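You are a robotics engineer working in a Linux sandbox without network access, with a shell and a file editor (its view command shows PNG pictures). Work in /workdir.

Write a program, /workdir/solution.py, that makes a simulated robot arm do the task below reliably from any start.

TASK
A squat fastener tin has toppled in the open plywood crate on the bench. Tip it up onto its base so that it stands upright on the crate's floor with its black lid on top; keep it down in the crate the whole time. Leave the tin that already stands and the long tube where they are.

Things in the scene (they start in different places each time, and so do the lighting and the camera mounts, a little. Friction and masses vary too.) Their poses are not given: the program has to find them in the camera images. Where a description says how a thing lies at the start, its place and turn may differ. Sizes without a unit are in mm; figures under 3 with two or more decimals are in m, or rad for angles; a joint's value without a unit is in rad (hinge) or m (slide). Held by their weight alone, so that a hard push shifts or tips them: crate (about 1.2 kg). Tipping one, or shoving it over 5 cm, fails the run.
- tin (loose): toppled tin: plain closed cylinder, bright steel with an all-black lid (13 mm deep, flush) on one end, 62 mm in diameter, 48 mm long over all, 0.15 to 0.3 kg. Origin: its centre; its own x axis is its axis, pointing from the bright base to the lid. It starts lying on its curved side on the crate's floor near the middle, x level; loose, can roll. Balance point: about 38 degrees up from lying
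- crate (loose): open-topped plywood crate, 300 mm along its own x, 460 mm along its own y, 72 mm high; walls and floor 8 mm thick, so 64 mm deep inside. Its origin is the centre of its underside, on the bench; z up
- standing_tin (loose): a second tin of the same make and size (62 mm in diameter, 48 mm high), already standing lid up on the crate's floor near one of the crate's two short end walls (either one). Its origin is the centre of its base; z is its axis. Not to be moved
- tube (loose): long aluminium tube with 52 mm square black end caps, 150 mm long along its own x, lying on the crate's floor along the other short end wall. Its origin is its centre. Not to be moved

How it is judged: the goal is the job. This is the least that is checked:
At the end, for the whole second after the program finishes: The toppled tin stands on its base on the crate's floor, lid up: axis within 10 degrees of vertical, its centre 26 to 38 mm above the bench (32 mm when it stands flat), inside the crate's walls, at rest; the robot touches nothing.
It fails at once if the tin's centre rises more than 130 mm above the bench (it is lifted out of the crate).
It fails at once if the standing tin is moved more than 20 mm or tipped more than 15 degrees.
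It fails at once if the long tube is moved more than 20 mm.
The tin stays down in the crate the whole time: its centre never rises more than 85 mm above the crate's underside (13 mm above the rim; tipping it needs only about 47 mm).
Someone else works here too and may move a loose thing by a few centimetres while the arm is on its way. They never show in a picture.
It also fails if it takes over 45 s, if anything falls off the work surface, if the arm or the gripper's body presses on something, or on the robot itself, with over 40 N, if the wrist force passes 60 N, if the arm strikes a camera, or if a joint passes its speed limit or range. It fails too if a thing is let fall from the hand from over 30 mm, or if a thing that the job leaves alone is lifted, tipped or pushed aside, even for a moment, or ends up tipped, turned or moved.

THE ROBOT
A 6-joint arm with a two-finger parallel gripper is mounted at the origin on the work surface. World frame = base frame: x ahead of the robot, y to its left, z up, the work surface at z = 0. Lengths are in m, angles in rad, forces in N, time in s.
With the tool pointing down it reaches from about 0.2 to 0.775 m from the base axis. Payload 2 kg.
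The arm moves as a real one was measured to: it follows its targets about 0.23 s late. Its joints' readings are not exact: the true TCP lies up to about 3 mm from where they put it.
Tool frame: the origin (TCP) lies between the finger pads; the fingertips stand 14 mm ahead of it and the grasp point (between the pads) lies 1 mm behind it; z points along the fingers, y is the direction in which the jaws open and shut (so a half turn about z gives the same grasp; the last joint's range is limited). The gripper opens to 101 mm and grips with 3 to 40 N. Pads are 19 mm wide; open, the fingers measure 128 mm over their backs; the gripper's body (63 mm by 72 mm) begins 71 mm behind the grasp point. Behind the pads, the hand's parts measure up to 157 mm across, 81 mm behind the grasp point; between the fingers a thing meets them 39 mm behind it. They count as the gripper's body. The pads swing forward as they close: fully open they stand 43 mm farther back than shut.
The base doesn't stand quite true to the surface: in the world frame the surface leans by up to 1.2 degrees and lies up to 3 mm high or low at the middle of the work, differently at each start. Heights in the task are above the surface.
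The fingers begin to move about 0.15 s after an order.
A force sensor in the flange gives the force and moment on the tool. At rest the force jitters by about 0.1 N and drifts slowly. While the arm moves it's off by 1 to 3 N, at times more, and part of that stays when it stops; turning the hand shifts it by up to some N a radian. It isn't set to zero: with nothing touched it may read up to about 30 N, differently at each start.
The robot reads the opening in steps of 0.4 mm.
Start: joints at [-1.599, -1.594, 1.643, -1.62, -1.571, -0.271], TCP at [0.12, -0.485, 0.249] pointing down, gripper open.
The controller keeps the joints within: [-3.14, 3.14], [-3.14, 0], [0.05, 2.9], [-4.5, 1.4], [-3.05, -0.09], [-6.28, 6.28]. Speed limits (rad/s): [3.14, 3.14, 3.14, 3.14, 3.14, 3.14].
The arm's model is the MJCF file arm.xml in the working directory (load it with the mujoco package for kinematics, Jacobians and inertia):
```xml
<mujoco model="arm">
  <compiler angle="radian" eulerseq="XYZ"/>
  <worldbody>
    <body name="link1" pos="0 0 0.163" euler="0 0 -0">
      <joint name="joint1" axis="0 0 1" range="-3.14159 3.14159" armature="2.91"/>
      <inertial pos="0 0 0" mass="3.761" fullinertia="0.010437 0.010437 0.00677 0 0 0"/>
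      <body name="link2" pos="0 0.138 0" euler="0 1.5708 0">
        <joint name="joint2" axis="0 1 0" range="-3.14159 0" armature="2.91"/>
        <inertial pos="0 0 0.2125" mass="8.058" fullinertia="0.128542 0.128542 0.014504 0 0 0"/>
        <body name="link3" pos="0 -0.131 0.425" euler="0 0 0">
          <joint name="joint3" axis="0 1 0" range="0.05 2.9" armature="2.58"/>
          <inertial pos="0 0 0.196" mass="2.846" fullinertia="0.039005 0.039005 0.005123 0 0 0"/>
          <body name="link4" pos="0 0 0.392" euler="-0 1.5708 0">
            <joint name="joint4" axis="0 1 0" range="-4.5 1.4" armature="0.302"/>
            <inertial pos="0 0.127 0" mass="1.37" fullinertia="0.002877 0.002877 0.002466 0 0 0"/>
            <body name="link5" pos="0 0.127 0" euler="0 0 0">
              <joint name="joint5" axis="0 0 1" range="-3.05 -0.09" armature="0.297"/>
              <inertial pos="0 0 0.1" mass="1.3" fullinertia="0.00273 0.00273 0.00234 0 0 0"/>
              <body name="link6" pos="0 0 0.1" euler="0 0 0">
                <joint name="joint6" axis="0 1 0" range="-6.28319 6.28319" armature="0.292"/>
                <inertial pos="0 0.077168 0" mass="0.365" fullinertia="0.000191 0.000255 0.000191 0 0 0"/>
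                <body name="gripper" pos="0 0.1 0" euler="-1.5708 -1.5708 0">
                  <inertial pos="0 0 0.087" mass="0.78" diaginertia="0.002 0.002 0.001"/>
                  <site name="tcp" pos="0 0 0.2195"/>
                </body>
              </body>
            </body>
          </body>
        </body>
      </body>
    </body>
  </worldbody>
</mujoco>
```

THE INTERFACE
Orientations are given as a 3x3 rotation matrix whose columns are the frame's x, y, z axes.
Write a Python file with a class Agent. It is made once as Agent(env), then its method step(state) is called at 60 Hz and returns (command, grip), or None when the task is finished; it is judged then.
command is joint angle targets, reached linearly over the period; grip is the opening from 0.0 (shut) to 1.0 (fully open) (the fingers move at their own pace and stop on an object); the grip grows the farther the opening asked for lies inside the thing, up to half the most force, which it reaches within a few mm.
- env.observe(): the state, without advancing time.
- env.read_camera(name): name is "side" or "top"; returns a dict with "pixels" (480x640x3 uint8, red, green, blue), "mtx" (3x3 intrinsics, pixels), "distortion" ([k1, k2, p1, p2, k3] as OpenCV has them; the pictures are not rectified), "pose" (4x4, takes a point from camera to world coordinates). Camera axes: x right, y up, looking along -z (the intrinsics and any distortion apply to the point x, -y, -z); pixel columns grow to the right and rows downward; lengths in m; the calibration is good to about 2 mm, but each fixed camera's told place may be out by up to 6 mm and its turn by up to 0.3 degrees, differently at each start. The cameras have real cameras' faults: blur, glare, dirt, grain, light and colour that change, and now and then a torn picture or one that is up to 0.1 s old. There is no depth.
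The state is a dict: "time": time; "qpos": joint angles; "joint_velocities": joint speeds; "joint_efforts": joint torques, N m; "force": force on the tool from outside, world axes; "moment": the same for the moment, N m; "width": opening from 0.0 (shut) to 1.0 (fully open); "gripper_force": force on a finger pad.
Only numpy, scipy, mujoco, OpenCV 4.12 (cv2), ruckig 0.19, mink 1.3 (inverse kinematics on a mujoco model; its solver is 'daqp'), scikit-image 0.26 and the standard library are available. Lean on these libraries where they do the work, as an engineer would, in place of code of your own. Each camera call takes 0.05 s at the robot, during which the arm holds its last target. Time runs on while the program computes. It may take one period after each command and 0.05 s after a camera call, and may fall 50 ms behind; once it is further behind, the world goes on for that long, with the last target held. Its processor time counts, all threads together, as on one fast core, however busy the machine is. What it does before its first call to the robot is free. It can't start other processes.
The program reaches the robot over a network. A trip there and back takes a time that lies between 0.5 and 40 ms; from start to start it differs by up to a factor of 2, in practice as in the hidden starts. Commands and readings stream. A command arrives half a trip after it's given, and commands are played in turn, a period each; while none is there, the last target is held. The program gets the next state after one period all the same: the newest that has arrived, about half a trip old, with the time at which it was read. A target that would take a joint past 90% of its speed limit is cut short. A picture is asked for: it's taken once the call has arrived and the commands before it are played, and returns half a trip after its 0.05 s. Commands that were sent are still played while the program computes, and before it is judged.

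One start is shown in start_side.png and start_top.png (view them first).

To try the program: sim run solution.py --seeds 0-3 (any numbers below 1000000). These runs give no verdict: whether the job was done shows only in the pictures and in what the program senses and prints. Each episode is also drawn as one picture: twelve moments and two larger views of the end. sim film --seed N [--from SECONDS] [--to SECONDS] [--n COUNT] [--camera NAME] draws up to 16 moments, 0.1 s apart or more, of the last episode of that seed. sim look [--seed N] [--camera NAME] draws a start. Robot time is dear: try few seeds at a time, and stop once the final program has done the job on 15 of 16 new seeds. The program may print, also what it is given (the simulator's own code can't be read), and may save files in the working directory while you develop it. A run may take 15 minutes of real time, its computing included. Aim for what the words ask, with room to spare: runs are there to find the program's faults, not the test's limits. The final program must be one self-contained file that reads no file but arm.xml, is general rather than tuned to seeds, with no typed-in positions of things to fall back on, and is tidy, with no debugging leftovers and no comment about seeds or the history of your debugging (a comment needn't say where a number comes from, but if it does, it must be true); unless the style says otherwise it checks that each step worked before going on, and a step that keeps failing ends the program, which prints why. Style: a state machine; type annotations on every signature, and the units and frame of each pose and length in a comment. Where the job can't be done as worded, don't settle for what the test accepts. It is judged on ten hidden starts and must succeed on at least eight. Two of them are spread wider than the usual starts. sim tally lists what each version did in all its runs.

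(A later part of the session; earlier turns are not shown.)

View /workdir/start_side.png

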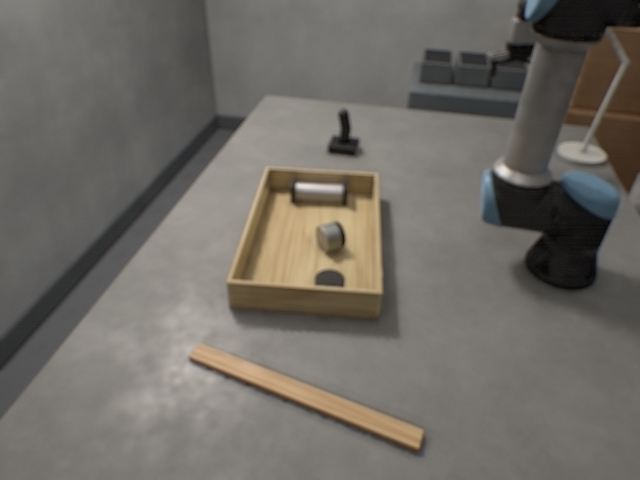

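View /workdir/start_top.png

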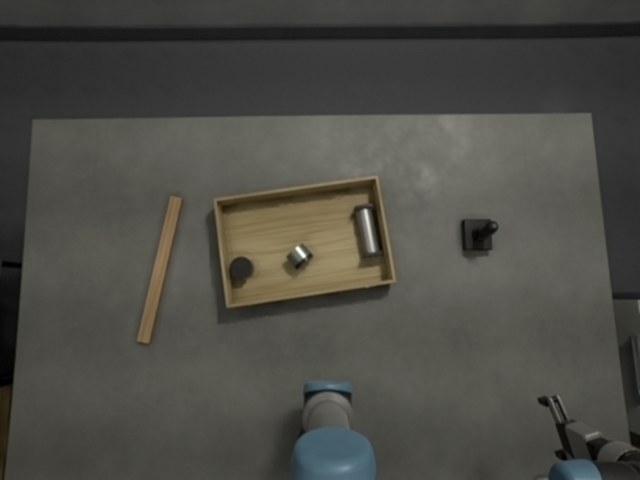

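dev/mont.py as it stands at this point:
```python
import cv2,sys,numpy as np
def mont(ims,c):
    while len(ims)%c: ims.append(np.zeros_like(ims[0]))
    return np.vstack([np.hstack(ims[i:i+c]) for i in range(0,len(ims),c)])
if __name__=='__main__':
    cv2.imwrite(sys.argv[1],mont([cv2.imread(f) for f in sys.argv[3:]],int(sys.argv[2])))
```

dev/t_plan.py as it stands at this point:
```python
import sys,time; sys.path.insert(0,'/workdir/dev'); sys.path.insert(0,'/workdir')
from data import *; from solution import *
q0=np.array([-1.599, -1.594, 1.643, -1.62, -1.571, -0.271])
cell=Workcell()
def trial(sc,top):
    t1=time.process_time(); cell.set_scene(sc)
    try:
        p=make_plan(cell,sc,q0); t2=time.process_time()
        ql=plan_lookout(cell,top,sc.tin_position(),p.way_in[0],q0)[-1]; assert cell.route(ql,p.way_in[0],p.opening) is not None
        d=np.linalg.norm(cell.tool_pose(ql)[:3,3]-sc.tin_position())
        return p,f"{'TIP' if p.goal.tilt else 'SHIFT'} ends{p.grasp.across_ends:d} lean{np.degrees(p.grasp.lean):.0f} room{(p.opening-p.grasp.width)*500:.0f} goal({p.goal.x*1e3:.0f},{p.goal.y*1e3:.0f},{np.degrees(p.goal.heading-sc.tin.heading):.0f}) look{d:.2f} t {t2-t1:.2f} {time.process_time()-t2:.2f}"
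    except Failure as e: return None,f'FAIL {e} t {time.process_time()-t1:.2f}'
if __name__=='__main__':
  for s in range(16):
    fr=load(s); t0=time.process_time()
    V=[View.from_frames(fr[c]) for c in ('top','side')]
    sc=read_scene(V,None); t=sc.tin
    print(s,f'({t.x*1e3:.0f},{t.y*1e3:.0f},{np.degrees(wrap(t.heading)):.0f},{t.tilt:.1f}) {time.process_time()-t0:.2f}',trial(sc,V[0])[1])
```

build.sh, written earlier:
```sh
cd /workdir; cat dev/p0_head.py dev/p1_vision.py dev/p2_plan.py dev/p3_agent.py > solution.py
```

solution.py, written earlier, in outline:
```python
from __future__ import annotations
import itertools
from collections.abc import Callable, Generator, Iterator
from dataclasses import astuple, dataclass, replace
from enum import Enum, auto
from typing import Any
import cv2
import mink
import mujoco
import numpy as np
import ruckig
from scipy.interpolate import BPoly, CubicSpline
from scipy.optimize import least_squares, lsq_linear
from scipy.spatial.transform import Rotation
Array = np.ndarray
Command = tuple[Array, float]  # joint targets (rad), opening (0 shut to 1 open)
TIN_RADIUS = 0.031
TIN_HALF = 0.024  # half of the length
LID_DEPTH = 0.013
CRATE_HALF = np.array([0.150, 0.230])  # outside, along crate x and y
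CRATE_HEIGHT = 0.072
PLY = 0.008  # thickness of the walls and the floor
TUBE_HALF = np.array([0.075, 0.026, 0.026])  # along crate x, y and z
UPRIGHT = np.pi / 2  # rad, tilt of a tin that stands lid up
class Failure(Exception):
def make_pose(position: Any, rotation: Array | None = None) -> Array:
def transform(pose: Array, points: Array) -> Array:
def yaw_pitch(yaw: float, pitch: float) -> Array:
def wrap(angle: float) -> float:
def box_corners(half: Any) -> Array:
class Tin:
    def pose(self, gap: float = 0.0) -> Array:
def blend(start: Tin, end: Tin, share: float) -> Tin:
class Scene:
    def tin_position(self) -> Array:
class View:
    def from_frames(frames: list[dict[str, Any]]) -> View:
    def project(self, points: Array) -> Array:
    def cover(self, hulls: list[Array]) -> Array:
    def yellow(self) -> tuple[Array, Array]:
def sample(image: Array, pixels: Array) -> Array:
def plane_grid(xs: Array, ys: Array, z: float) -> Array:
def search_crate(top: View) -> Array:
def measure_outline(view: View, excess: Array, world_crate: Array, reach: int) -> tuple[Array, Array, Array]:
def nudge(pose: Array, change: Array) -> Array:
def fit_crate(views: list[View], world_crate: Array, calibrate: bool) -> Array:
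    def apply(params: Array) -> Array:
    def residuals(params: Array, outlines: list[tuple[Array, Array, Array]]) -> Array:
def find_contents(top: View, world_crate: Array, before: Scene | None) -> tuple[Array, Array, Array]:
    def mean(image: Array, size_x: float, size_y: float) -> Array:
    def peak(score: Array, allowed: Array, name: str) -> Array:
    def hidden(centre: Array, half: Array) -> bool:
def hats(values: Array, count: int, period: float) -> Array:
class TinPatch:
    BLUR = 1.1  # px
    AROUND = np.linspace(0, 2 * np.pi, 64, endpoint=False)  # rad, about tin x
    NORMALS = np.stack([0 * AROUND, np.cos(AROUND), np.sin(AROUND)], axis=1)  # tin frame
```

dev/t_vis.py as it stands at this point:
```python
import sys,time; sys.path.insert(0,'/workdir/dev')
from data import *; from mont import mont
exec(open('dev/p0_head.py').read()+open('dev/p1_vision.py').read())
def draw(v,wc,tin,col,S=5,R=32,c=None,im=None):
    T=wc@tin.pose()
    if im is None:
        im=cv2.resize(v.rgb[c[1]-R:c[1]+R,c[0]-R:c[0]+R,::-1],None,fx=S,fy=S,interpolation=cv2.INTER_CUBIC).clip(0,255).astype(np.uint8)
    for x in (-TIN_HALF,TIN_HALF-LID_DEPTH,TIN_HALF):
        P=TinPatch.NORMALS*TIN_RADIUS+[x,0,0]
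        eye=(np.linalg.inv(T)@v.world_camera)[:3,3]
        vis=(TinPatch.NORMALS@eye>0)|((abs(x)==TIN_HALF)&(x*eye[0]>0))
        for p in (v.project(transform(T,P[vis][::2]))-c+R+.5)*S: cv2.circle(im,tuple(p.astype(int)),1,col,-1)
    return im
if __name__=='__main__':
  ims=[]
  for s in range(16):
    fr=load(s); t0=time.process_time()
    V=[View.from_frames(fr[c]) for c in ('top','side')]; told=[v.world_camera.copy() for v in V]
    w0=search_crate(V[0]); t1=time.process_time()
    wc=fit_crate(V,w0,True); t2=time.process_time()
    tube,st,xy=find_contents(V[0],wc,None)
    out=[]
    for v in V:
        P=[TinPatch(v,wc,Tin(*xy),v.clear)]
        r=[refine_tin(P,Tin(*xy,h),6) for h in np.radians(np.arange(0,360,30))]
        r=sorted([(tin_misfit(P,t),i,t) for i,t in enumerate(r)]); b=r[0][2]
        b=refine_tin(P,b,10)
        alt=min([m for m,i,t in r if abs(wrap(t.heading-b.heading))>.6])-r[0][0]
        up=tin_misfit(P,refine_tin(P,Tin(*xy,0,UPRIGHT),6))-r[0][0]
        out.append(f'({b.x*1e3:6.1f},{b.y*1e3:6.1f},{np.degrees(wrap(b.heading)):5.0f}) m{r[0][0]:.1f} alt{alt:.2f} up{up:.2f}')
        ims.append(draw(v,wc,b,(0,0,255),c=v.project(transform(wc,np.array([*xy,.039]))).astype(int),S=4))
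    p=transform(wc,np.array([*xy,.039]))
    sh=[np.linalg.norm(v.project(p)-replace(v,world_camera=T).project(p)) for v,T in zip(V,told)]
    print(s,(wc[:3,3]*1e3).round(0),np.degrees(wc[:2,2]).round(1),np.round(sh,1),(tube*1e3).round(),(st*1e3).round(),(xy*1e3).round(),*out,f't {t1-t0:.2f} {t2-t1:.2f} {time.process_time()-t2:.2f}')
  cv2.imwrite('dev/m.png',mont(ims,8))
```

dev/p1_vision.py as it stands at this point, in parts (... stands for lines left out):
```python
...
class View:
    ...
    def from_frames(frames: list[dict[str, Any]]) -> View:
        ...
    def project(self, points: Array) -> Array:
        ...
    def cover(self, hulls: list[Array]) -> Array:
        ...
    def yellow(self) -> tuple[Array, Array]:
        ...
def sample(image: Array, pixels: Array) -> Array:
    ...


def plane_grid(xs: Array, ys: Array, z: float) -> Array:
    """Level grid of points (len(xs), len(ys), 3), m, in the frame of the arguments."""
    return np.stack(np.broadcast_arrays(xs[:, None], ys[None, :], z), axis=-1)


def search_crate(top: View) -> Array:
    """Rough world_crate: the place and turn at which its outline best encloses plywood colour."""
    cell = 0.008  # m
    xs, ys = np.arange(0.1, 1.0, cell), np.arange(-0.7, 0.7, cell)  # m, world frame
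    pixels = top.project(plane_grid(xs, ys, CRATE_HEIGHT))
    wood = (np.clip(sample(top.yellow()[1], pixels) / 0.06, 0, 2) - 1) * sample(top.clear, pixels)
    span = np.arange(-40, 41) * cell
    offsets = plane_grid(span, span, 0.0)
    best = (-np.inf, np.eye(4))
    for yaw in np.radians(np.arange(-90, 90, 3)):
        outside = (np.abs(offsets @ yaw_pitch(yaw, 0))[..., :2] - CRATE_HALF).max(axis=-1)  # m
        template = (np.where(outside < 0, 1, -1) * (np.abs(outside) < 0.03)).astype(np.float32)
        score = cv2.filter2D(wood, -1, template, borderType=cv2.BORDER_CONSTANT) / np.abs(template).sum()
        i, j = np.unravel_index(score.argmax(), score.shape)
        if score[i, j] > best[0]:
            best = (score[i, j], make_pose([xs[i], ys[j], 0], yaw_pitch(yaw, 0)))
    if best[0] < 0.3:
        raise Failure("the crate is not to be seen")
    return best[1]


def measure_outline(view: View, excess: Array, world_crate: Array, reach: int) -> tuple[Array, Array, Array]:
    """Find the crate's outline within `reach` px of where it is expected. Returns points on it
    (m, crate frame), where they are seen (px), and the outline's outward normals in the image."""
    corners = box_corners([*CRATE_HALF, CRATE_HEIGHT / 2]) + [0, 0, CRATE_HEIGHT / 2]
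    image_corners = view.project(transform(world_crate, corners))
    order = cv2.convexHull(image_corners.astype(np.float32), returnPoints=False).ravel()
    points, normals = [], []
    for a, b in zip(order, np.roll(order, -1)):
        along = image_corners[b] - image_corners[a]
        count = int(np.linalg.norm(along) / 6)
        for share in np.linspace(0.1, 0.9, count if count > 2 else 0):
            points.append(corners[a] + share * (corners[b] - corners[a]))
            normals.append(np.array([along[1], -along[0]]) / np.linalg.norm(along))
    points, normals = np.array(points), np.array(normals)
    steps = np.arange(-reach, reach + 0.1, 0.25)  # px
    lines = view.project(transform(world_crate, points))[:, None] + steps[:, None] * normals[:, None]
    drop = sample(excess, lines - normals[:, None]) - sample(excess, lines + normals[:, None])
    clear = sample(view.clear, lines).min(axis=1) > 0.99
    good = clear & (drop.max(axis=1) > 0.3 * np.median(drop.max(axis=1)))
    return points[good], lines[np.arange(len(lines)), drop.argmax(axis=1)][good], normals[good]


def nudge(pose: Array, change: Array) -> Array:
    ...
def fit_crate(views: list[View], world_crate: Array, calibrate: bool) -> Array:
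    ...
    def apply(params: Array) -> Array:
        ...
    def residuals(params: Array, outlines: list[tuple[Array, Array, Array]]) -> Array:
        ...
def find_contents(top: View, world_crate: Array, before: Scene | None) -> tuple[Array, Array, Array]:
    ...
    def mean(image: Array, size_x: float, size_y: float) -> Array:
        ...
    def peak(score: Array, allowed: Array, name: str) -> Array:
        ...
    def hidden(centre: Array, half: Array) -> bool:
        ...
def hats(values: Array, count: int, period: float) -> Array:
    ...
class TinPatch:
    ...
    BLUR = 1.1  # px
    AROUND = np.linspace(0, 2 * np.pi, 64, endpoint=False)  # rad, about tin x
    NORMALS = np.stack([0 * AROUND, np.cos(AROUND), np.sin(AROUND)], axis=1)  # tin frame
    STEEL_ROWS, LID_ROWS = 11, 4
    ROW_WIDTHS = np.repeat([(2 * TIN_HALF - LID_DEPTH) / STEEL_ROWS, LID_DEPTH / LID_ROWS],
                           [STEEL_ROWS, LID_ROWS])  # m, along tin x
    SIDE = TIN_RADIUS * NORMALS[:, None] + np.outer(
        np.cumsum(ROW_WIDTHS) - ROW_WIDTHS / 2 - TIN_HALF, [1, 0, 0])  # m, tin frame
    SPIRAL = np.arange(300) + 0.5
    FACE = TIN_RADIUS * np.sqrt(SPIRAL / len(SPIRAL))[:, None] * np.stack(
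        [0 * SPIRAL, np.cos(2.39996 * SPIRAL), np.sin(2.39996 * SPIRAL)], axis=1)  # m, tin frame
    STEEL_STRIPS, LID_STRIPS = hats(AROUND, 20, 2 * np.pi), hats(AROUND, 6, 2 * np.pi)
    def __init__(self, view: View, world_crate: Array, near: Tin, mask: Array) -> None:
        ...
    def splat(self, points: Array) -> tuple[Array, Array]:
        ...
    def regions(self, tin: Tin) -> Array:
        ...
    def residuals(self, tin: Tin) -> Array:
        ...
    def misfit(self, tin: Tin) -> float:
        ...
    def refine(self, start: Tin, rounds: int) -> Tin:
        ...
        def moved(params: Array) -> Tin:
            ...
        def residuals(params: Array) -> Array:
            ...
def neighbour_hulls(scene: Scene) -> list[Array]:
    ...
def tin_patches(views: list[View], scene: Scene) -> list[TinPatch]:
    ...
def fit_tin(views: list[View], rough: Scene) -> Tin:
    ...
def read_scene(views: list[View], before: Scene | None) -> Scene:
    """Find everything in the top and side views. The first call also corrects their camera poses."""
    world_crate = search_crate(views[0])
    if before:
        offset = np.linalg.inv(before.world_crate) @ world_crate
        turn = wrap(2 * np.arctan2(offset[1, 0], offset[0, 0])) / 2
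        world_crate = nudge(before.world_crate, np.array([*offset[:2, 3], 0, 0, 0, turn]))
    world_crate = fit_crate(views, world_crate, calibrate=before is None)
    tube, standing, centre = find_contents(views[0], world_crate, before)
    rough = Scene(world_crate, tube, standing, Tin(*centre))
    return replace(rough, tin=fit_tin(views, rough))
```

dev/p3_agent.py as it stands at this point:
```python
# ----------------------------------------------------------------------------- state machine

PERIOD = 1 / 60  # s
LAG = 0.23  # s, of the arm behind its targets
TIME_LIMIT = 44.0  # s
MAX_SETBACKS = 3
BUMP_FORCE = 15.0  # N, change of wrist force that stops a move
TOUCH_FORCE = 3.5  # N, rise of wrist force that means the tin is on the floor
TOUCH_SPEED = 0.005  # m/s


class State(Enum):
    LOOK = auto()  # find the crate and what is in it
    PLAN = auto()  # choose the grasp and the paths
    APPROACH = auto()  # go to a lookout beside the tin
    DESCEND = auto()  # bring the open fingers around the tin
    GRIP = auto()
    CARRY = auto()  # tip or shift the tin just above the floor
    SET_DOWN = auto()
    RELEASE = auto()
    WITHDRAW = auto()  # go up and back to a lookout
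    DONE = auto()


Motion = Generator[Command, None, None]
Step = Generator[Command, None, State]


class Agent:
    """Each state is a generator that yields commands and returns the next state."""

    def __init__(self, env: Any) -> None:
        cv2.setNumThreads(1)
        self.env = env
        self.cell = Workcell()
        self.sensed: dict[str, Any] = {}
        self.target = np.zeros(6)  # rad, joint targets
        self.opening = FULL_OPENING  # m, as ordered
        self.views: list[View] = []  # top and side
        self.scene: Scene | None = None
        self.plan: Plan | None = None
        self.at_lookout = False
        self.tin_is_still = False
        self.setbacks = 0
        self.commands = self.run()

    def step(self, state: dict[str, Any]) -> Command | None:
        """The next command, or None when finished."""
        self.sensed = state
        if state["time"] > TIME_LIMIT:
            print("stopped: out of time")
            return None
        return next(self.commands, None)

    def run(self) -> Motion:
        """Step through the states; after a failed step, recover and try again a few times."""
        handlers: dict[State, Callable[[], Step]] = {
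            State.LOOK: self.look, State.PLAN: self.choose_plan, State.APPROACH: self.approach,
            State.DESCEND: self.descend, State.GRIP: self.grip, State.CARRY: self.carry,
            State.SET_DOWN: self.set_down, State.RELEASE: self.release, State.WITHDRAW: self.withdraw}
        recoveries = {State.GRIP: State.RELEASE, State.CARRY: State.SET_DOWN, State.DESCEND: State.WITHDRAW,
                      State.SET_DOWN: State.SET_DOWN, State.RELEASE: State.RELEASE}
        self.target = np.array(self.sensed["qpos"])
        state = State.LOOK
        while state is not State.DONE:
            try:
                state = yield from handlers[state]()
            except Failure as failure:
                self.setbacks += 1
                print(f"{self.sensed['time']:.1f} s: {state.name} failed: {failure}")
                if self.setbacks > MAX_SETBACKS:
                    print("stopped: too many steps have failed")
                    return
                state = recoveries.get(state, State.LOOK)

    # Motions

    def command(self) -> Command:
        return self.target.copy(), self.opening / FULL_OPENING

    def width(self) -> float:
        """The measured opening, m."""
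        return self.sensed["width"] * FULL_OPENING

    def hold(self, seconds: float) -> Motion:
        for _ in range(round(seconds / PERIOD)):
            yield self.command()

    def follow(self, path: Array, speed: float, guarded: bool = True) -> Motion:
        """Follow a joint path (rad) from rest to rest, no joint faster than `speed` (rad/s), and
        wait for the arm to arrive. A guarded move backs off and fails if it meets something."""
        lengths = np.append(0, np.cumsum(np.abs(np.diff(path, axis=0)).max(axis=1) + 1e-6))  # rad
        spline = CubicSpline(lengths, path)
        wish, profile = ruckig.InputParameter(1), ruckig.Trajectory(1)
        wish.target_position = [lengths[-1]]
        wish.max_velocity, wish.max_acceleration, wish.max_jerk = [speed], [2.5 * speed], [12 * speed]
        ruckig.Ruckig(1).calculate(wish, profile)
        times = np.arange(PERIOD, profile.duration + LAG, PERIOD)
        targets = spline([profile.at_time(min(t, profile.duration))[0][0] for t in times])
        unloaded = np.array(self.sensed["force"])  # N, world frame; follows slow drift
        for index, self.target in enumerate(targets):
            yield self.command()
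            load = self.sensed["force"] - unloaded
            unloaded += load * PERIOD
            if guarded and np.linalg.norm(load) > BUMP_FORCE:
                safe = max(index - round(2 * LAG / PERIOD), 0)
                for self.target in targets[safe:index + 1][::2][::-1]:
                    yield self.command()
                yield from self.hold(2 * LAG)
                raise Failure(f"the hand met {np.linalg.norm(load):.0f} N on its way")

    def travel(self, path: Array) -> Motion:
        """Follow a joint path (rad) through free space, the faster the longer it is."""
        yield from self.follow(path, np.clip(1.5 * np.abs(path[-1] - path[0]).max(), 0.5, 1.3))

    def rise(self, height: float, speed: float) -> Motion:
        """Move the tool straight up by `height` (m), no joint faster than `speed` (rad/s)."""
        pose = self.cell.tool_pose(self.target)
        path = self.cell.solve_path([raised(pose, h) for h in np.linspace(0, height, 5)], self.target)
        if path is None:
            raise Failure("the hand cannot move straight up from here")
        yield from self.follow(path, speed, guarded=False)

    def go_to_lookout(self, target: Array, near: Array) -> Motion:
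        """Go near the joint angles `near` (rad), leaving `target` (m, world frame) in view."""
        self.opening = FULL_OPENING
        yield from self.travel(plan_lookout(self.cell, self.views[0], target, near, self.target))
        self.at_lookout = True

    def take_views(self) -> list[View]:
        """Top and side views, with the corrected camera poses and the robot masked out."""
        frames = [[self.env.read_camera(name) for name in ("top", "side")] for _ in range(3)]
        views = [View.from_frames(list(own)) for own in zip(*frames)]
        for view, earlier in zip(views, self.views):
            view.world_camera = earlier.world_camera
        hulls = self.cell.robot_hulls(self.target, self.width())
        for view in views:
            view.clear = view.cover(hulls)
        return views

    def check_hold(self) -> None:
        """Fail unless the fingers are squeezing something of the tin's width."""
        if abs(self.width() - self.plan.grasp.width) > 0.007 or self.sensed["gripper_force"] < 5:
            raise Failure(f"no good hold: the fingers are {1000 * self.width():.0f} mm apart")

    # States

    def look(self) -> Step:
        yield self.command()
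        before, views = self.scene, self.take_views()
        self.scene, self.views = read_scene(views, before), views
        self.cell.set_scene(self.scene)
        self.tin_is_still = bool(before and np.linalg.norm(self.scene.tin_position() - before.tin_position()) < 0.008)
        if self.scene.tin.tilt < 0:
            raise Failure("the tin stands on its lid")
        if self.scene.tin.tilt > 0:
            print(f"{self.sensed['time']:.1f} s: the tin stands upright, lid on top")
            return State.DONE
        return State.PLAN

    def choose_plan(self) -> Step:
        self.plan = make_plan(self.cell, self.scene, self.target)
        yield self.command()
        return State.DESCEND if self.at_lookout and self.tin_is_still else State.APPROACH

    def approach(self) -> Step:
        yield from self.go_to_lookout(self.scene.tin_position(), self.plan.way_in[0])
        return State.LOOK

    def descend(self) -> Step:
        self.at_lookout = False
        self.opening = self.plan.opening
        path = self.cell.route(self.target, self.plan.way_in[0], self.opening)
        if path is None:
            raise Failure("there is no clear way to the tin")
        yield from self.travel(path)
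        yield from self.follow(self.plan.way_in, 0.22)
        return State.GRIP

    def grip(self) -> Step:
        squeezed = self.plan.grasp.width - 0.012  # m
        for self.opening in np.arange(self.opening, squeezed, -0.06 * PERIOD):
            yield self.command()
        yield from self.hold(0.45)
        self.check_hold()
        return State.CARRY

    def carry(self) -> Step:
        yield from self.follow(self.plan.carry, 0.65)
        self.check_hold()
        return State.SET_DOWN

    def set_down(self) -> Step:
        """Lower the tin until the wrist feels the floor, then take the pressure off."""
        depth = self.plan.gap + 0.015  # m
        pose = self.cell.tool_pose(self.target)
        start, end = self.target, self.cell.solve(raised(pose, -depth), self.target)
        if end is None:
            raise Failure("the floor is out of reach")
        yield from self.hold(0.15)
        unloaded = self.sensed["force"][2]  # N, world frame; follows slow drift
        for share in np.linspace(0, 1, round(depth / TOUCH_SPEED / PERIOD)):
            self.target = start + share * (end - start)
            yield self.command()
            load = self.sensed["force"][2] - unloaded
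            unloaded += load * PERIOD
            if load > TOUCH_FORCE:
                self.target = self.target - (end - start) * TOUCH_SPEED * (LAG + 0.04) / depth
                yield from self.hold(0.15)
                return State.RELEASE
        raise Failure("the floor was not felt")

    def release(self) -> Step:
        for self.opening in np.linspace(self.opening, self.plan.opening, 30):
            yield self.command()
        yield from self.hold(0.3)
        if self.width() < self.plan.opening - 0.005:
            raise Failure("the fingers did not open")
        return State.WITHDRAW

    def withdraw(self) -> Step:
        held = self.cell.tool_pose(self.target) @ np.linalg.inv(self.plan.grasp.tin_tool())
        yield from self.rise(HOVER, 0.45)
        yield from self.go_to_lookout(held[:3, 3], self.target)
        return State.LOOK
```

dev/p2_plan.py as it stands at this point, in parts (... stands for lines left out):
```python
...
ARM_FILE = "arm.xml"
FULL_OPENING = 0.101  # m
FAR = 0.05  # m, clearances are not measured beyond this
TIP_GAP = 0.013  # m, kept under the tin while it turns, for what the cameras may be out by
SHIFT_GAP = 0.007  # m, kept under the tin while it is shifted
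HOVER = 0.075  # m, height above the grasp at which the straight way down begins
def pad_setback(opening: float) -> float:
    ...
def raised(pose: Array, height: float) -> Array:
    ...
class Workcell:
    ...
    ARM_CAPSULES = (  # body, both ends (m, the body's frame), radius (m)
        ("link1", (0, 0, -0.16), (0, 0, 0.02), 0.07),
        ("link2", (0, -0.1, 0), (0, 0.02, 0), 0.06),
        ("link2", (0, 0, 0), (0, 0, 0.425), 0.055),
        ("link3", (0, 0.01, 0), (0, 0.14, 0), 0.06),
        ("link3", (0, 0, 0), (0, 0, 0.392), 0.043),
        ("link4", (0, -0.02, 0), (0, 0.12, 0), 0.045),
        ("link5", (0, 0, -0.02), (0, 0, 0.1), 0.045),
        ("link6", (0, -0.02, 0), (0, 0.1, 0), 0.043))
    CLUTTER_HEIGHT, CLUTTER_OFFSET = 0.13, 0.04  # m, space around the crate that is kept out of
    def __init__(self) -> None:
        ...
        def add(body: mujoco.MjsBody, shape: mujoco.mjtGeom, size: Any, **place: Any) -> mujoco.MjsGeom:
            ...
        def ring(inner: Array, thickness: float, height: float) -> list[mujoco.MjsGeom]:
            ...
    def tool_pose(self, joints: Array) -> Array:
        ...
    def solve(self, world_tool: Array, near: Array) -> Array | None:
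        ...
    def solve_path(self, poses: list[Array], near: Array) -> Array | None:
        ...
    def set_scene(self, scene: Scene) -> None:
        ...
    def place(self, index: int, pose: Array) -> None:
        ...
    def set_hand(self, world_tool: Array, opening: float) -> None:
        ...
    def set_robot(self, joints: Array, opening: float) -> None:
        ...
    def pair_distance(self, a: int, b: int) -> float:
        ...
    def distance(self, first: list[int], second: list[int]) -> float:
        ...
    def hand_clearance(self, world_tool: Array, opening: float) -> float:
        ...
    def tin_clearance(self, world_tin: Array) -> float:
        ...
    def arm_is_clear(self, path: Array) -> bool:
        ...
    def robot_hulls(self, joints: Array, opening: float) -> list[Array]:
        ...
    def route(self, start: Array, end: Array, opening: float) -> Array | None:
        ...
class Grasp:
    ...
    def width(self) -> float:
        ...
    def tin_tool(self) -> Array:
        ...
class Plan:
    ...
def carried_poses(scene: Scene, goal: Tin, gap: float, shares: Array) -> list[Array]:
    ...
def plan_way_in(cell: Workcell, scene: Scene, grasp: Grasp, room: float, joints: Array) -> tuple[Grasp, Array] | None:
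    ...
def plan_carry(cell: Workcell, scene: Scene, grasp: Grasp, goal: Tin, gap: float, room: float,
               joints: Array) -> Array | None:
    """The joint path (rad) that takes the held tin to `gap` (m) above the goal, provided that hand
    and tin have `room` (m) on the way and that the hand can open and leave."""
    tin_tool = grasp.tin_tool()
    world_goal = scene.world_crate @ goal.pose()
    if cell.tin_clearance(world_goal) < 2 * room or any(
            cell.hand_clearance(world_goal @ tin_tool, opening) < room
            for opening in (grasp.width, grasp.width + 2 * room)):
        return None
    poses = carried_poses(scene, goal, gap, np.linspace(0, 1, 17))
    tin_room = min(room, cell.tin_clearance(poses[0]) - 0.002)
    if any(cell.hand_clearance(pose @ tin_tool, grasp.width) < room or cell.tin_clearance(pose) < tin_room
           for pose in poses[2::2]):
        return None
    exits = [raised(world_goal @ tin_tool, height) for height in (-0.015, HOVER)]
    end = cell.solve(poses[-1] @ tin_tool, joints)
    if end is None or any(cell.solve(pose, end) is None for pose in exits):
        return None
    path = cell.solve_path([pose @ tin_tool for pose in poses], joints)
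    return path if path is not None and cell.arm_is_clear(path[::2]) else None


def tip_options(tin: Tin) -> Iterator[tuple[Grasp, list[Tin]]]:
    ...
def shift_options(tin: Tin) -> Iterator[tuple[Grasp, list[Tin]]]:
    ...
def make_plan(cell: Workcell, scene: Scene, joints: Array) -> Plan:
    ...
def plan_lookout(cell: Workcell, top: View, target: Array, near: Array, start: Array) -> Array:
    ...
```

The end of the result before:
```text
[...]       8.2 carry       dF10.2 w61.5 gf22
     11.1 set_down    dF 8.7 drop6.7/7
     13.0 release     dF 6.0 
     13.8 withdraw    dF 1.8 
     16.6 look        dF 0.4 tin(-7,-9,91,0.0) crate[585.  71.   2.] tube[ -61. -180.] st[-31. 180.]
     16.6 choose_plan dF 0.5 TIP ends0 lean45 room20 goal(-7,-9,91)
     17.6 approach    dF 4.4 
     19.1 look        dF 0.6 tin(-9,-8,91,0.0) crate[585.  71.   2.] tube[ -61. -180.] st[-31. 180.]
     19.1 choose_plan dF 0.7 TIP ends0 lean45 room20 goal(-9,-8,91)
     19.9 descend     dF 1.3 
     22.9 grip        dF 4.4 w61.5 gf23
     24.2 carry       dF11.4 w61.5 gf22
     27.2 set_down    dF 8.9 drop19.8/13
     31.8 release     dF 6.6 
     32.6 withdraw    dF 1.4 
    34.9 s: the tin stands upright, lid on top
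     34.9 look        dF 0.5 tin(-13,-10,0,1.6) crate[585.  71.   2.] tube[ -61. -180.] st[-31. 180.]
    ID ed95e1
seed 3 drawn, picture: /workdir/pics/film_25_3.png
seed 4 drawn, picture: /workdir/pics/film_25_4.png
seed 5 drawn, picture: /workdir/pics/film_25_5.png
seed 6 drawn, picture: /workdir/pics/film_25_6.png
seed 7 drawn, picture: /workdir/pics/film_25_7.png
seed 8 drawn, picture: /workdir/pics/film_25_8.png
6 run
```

```bash
cd /workdir; cat > dev/replay.py <<'E'
import sys,pickle; sys.path.insert(0,'/workdir/dev'); sys.path.insert(0,'/workdir')
from solution import *; from mont import mont
cell=Workcell()
def views_of(look,prev):
    cur,fr,q,w,t=look
    V=[View.from_frames(fr[0::2]),View.from_frames(fr[1::2])]
    for v,e in zip(V,prev): v.world_camera=e.world_camera
    h=cell.robot_hulls(q,w)
    for v in V: v.clear=v.cover(h)
    return V
def overlay(v,sc):
    im=v.rgb[:,:,::-1].astype(np.uint8).copy()
    cs,_=cv2.findContours((v.clear<.5).astype(np.uint8),cv2.RETR_LIST,cv2.CHAIN_APPROX_SIMPLE); cv2.drawContours(im,cs,-1,(255,0,255),1)
    if sc:
        c=np.array([[1,1],[1,-1],[-1,-1],[-1,1]])*CRATE_HALF
        cv2.polylines(im,[np.rint(v.project(transform(sc.world_crate,np.c_[c,[.072]*4]))).astype(np.int32)],True,(0,0,255),1)
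        T=sc.world_crate@sc.tin.pose(); p=np.rint(v.project(transform(T,np.array([[0,0,0],[.05,0,0]])))).astype(int); cv2.line(im,tuple(p[0]),tuple(p[1]),(0,255,0),1)
    return im
if __name__=='__main__':
  ims=[]
  for a in sys.argv[1:]:
    n,k=a.split(':'); L,looks=pickle.load(open(f'data/run_{n}.pkl','rb')); prev=[]; sc=None
    for l in looks[:int(k)+1]:
        prev=views_of(l,prev)
        try: sc=read_scene(prev,sc)
        except Failure as e: print(n,e)
    y=prev[0].yellow()[1]
    ims+=[overlay(prev[0],sc),cv2.cvtColor(np.clip(80+y*600,0,255).astype(np.uint8),cv2.COLOR_GRAY2BGR),overlay(prev[1],sc)]
    print(search_crate(prev[0])[:3].round(3))
  cv2.imwrite('dev/m.png',mont(ims,3))
E
python dev/replay.py 8a1cf5:2 9df013:2 1eb785:2
```

View /workdir/dev/m.png

```text
8a1cf5 the standing tin is not to be seen
[[ 0.     1.    -0.     0.668]
 [-1.     0.     0.    -0.172]
 [ 0.     0.     1.     0.   ]]
[[ 0.995 -0.105 -0.     0.572]
 [ 0.105  0.995 -0.     0.276]
 [ 0.     0.     1.     0.   ]]
[[ 0.156 -0.988 -0.     0.684]
 [ 0.988  0.156 -0.     0.148]
 [ 0.     0.     1.     0.   ]]
```

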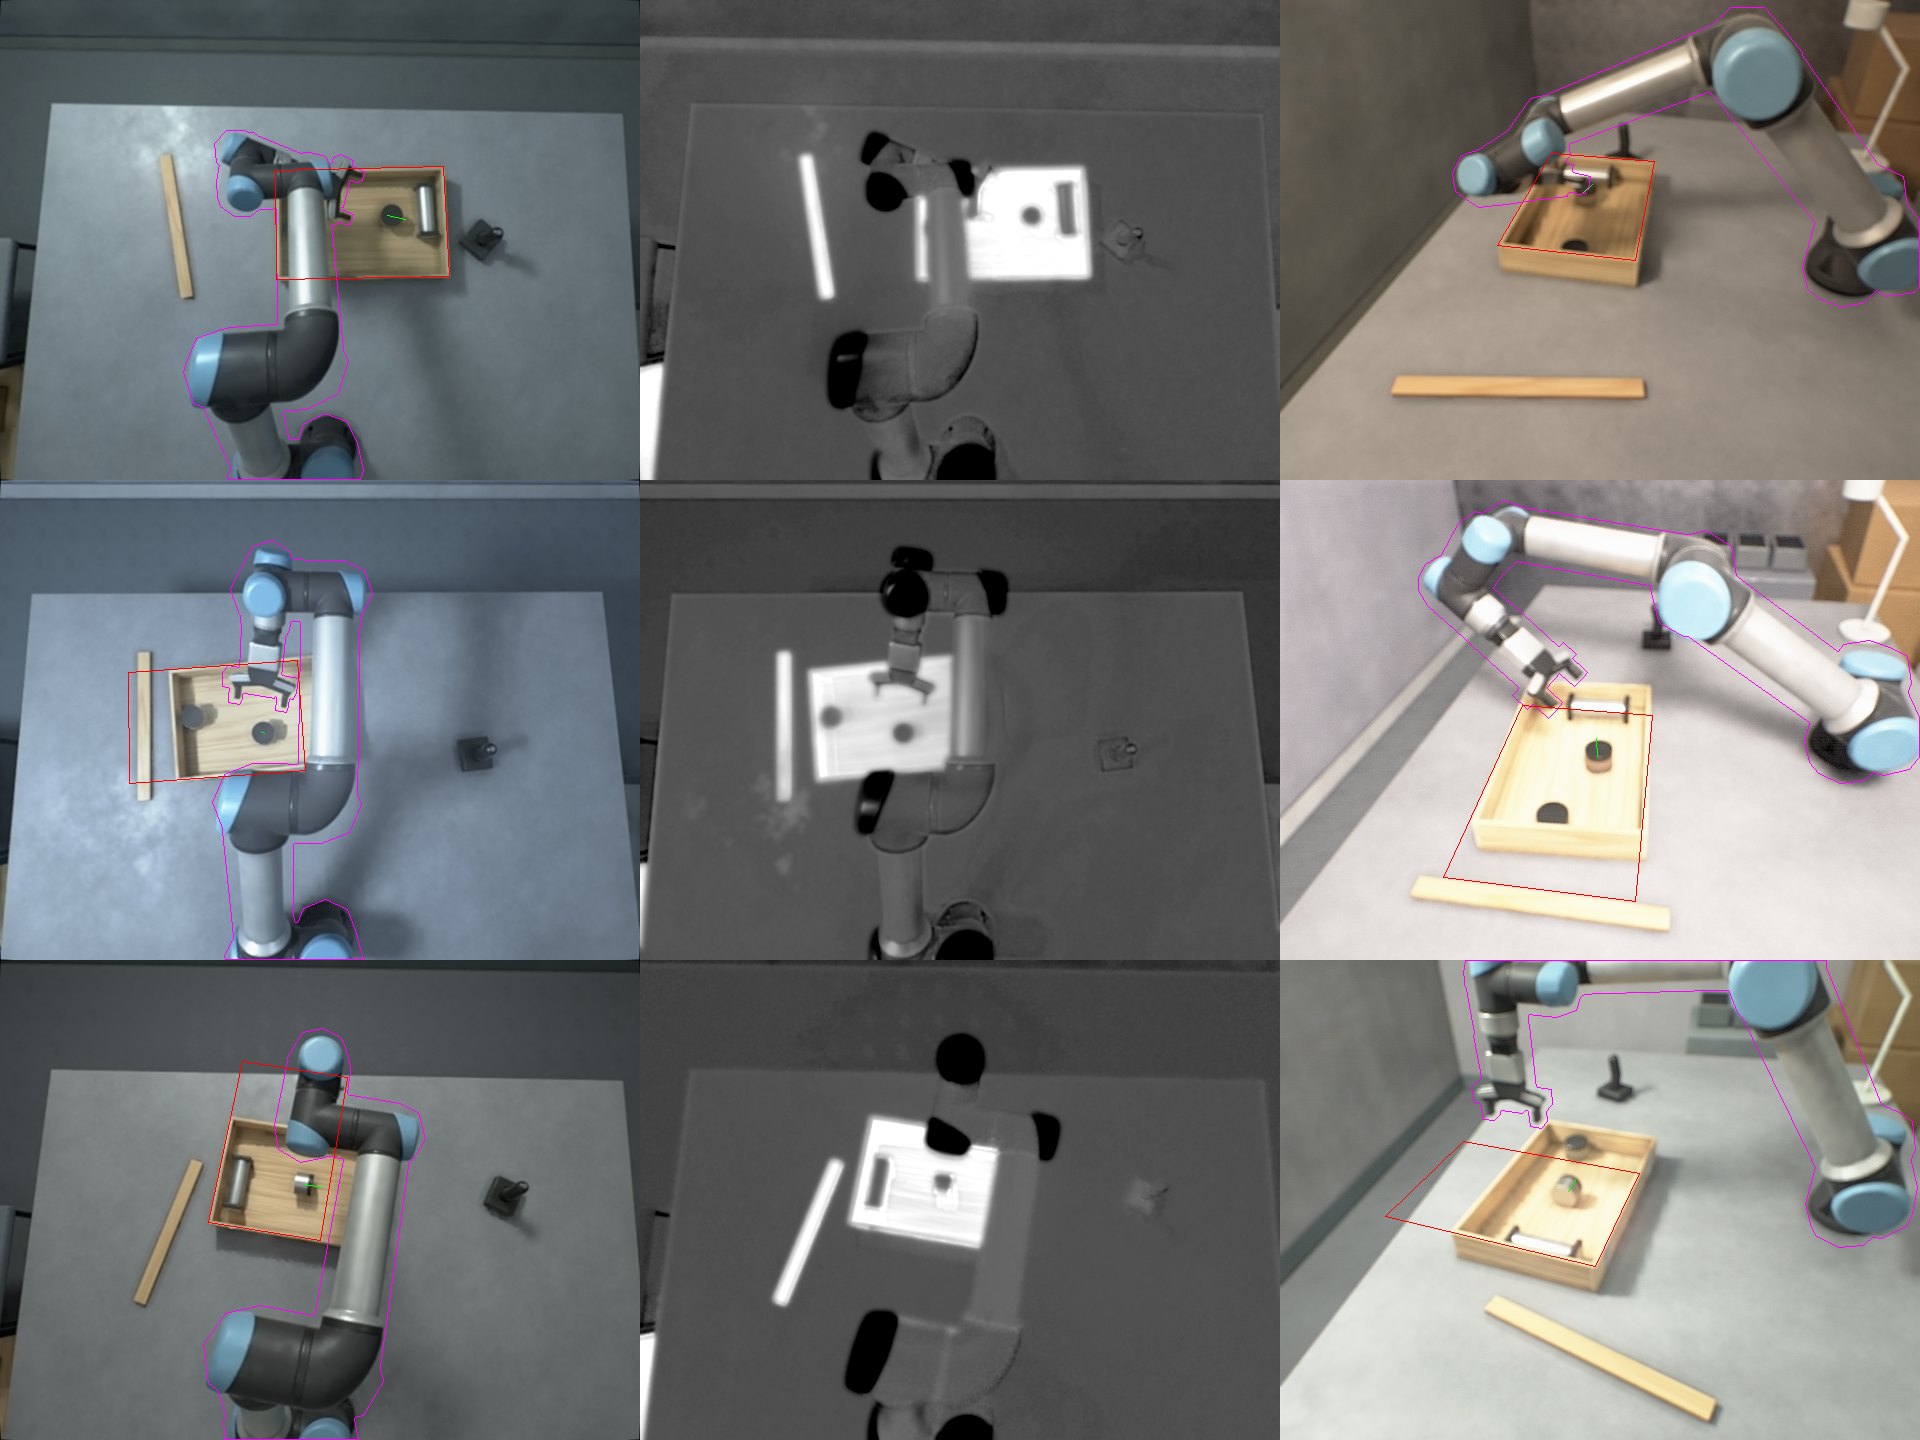

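```bash
cd /workdir; python - <<'E'
s=open('dev/p1_vision.py').read()
old=s[s.index("def search_crate("):s.index("def measure_outline")]
new='''def search_crate(top: View, world_frame: Array, reach: float, turn: float) -> Array:
    """Rough world_crate: the pose that best encloses the plywood colour, within `reach` (m) and
    `turn` (rad) of a frame on the bench."""
    cell, border = 0.008, 40  # m, cells
    count = int(reach / cell) + border
    span = np.arange(-count, count + 1) * cell
    grid = plane_grid(span, span, CRATE_HEIGHT)  # m, in the given frame
    pixels = top.project(transform(world_frame, grid))
    wood = (np.clip(sample(top.yellow()[1], pixels) / 0.04, 0, 2) - 1) * sample(top.clear, pixels)
    offsets = grid[count - border:count + border + 1, count - border:count + border + 1]
    best = (0.0, None)
    for yaw in np.arange(-turn, turn + 1e-6, np.radians(3)):
        outside = (np.abs(offsets @ yaw_pitch(yaw, 0))[..., :2] - CRATE_HALF).max(axis=-1)  # m
        template = (np.where(outside < 0, 1, -1) * (outside < 0.03)).astype(np.float32)
        score = cv2.matchTemplate(wood, template, cv2.TM_CCORR) / np.abs(template).sum()
        i, j = np.unravel_index(score.argmax(), score.shape)
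        if score[i, j] > max(best[0], 0.2):
            best = (score[i, j], make_pose([span[i + border], span[j + border], 0], yaw_pitch(yaw, 0)))
    if best[1] is None:
        raise Failure("the crate is not to be seen")
    return world_frame @ best[1]


'''
s=s.replace(old,new)
old=s[s.index("    world_crate = search_crate(views[0])"):s.index("    world_crate = fit_crate(views, world_crate, calibrate=before")]
s=s.replace(old,'''    if before:
        world_crate = search_crate(views[0], before.world_crate, 0.06, np.radians(15))
    else:  # anywhere in front of the robot
        world_crate = search_crate(views[0], make_pose([0.5, 0, 0]), 0.45, np.pi / 2)
''')
open('dev/p1_vision.py','w').write(s)
s=open('dev/p3_agent.py').read()
s=s.replace("        yield from self.travel(path)\n","        yield from self.travel(path)\n        self.take_views()\n")
s=s.replace("TOUCH_SPEED = 0.005","TOUCH_SPEED = 0.007").replace("self.plan.gap + 0.015","self.plan.gap + 0.018")
s=s.replace("self.at_lookout and self.tin_is_still else","self.at_lookout else").replace("        self.tin_is_still = False\n","")
s=''.join(l for l in s.splitlines(True) if 'tin_is_still' not in l).replace("before, views = self.scene, self.take_views()","views = self.take_views()").replace("read_scene(views, before)","read_scene(views, self.scene)")
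open('dev/p3_agent.py','w').write(s)
E
sed -i 's/(-0.015, HOVER)/(-0.018, HOVER)/' dev/p2_plan.py
sh dev/build.sh; cat > dev/replay_all.py <<'E'
from replay import *
import glob,os
for f in sorted(glob.glob('data/run_*.pkl'),key=os.path.getmtime):
    L,looks=pickle.load(open(f,'rb')); prev=[]; sc=None; print(f)
    for l in looks:
        if l[0]!='look': continue
        V=views_of(l,prev)
        try:
            sc=read_scene(V,sc); prev=V; t=sc.tin; P=tin_patches(V,sc)
            print(f'   tin({t.x*1e3:.0f},{t.y*1e3:.0f},{np.degrees(wrap(t.heading)):.0f},{t.tilt:.1f}) crate{(sc.world_crate[:3,3]*1e3).round()} {np.degrees(np.arctan2(*sc.world_crate[1::-1,0])):.1f} tube{(sc.tube*1e3).round()} st{(sc.standing*1e3).round()} vis {P[0].visible:.2f} {P[1].visible:.2f}')
        except Failure as e: print('  ',e)
E
export OPENBLAS_NUM_THREADS=1; python dev/replay_all.py; python dev/t_plan.py | cut -c1-40
```

```text
data/run_a02e6e.pkl
   tin(41,68,-150,0.0) crate[487. 199.   2.] 12.9 tube[-16. 180.] st[   8. -189.] vis 1.00 0.99
   tin(40,68,-150,0.0) crate[487. 199.   2.] 13.0 tube[-16. 180.] st[   8. -189.] vis 1.00 0.99
   tin(-3,1,-2,1.6) crate[487. 199.   2.] 13.0 tube[-16. 180.] st[   8. -189.] vis 1.00 0.00
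data/run_9df013.pkl
   tin(49,-32,163,0.0) crate[573. 170.  -1.] 5.6 tube[ -31. -180.] st[ 17. 183.] vis 1.00 1.00
   tin(48,-32,163,0.0) crate[573. 169.  -1.] 5.6 tube[ -31. -177.] st[ 17. 186.] vis 1.00 1.00
   tin(-48,-5,0,1.6) crate[573. 170.  -1.] 5.8 tube[ -31. -177.] st[ 17. 183.] vis 1.00 1.00
data/run_594535.pkl
   tin(50,-9,38,0.0) crate[558. -62.   1.] -12.0 tube[-13. 180.] st[  56. -180.] vis 1.00 1.00
   tin(51,-9,38,0.0) crate[558. -61.   1.] -12.1 tube[-13. 180.] st[  56. -180.] vis 1.00 1.00
   tin(43,1,1,1.6) crate[558. -61.   1.] -12.0 tube[-13. 180.] st[  56. -180.] vis 1.00 1.00
data/run_8a1cf5.pkl
   tin(26,-78,-105,0.0) crate[597. -81.   0.] 2.2 tube[  38. -180.] st[-10. 183.] vis 1.00 0.64
   tin(23,-78,-106,0.0) crate[597. -81.   0.] 2.3 tube[  38. -180.] st[-10. 183.] vis 1.00 0.64
   tin(19,-85,-4,1.6) crate[597. -81.   0.] 2.1 tube[  38. -180.] st[-10. 183.] vis 1.00 0.55
   tin(20,-85,-6,1.6) crate[597. -81.   0.] 2.1 tube[  38. -180.] st[-10. 183.] vis 1.00 0.55
   tin(20,-85,-6,1.6) crate[597. -81.   0.] 2.0 tube[  38. -180.] st[-10. 183.] vis 1.00 0.55
   tin(19,-85,-6,1.6) crate[597. -81.   0.] 2.1 tube[  38. -180.] st[-10. 183.] vis 1.00 0.55
data/run_c00a3b.pkl
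   tin(-72,-56,-107,0.0) crate[486. -43.   2.] -3.6 tube[  29. -183.] st[-49. 186.] vis 1.00 0.95
   tin(-73,-55,-108,0.0) crate[485. -43.   2.] -3.6 tube[  26. -183.] st[-49. 186.] vis 1.00 0.94
   tin(2,-1,-90,0.0) crate[486. -43.   2.] -3.8 tube[  26. -183.] st[-49. 186.] vis 1.00 1.00
   tin(1,-1,-90,0.0) crate[485. -43.   2.] -3.7 tube[  26. -183.] st[-49. 186.] vis 1.00 1.00
   tin(-1,-2,0,1.6) crate[486. -43.   2.] -3.8 tube[  29. -183.] st[-49. 186.] vis 1.00 0.56
data/run_ed95e1.pkl
   tin(-72,-24,164,0.0) crate[585.  71.   2.] 8.2 tube[ -61. -180.] st[-31. 180.] vis 1.00 0.99
   tin(-74,-30,162,0.0) crate[585.  71.   2.] 8.2 tube[ -61. -180.] st[-31. 180.] vis 1.00 0.98
   tin(-7,-9,91,0.0) crate[585.  71.   2.] 8.2 tube[ -61. -180.] st[-31. 180.] vis 1.00 1.00
   tin(-9,-8,91,0.0) crate[585.  71.   2.] 8.2 tube[ -61. -180.] st[-31. 180.] vis 1.00 0.24
   tin(-13,-10,0,1.6) crate[585.  71.   2.] 8.0 tube[ -61. -180.] st[-31. 180.] vis 1.00 1.00
data/run_1eb785.pkl
   tin(62,79,-57,0.0) crate[611.  73.   0.] -7.9 tube[-25. 177.] st[  44. -183.] vis 1.00 0.91
   tin(62,80,-56,0.0) crate[611.  73.   0.] -7.7 tube[-25. 177.] st[  44. -183.] vis 1.00 0.91
   tin(3,-0,-88,0.0) crate[611.  73.   0.] -7.6 tube[-25. 177.] st[  44. -183.] vis 1.00 1.00
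   tin(3,-0,-88,0.0) crate[611.  74.   0.] -7.6 tube[-25. 177.] st[  44. -183.] vis 1.00 1.00
   tin(78,77,1,0.0) crate[611.  73.   0.] -7.9 tube[-25. 180.] st[  44. -183.] vis 1.00 0.97
   tin(77,77,1,0.0) crate[611.  73.   0.] -7.8 tube[-25. 177.] st[  44. -183.] vis 1.00 0.94
0 (44,4,-121,0.0) 0.42 TIP ends0 lean45 
1 (41,68,-150,0.0) 0.43 TIP ends0 lean45
2 (-4,67,75,0.0) 0.40 TIP ends0 lean32 r
3 (26,-78,-105,0.0) 0.29 TIP ends0 lean2
4 (50,-9,38,0.0) 0.37 TIP ends0 lean26 r
5 (48,-32,163,0.0) 0.38 TIP ends0 lean38
6 (-72,-56,-108,0.0) 0.39 SHIFT ends1 le
7 (62,79,-56,0.0) 0.42 SHIFT ends0 lean0
8 (-72,-24,164,0.0) 0.43 SHIFT ends0 lea
9 (42,-43,-143,0.0) 0.41 TIP ends0 lean4
10 (-52,-74,-88,0.0) 0.39 TIP ends0 lean
11 (-33,-75,4,0.0) 0.36 TIP ends0 lean45
12 (-23,-69,12,0.0) 0.40 TIP ends0 lean4
13 (-58,-60,-79,0.0) 0.39 TIP ends0 lean
14 (51,44,-81,0.0) 0.39 TIP ends0 lean38
15 (-2,-57,-57,0.0) 0.38 TIP ends0 lean3
```

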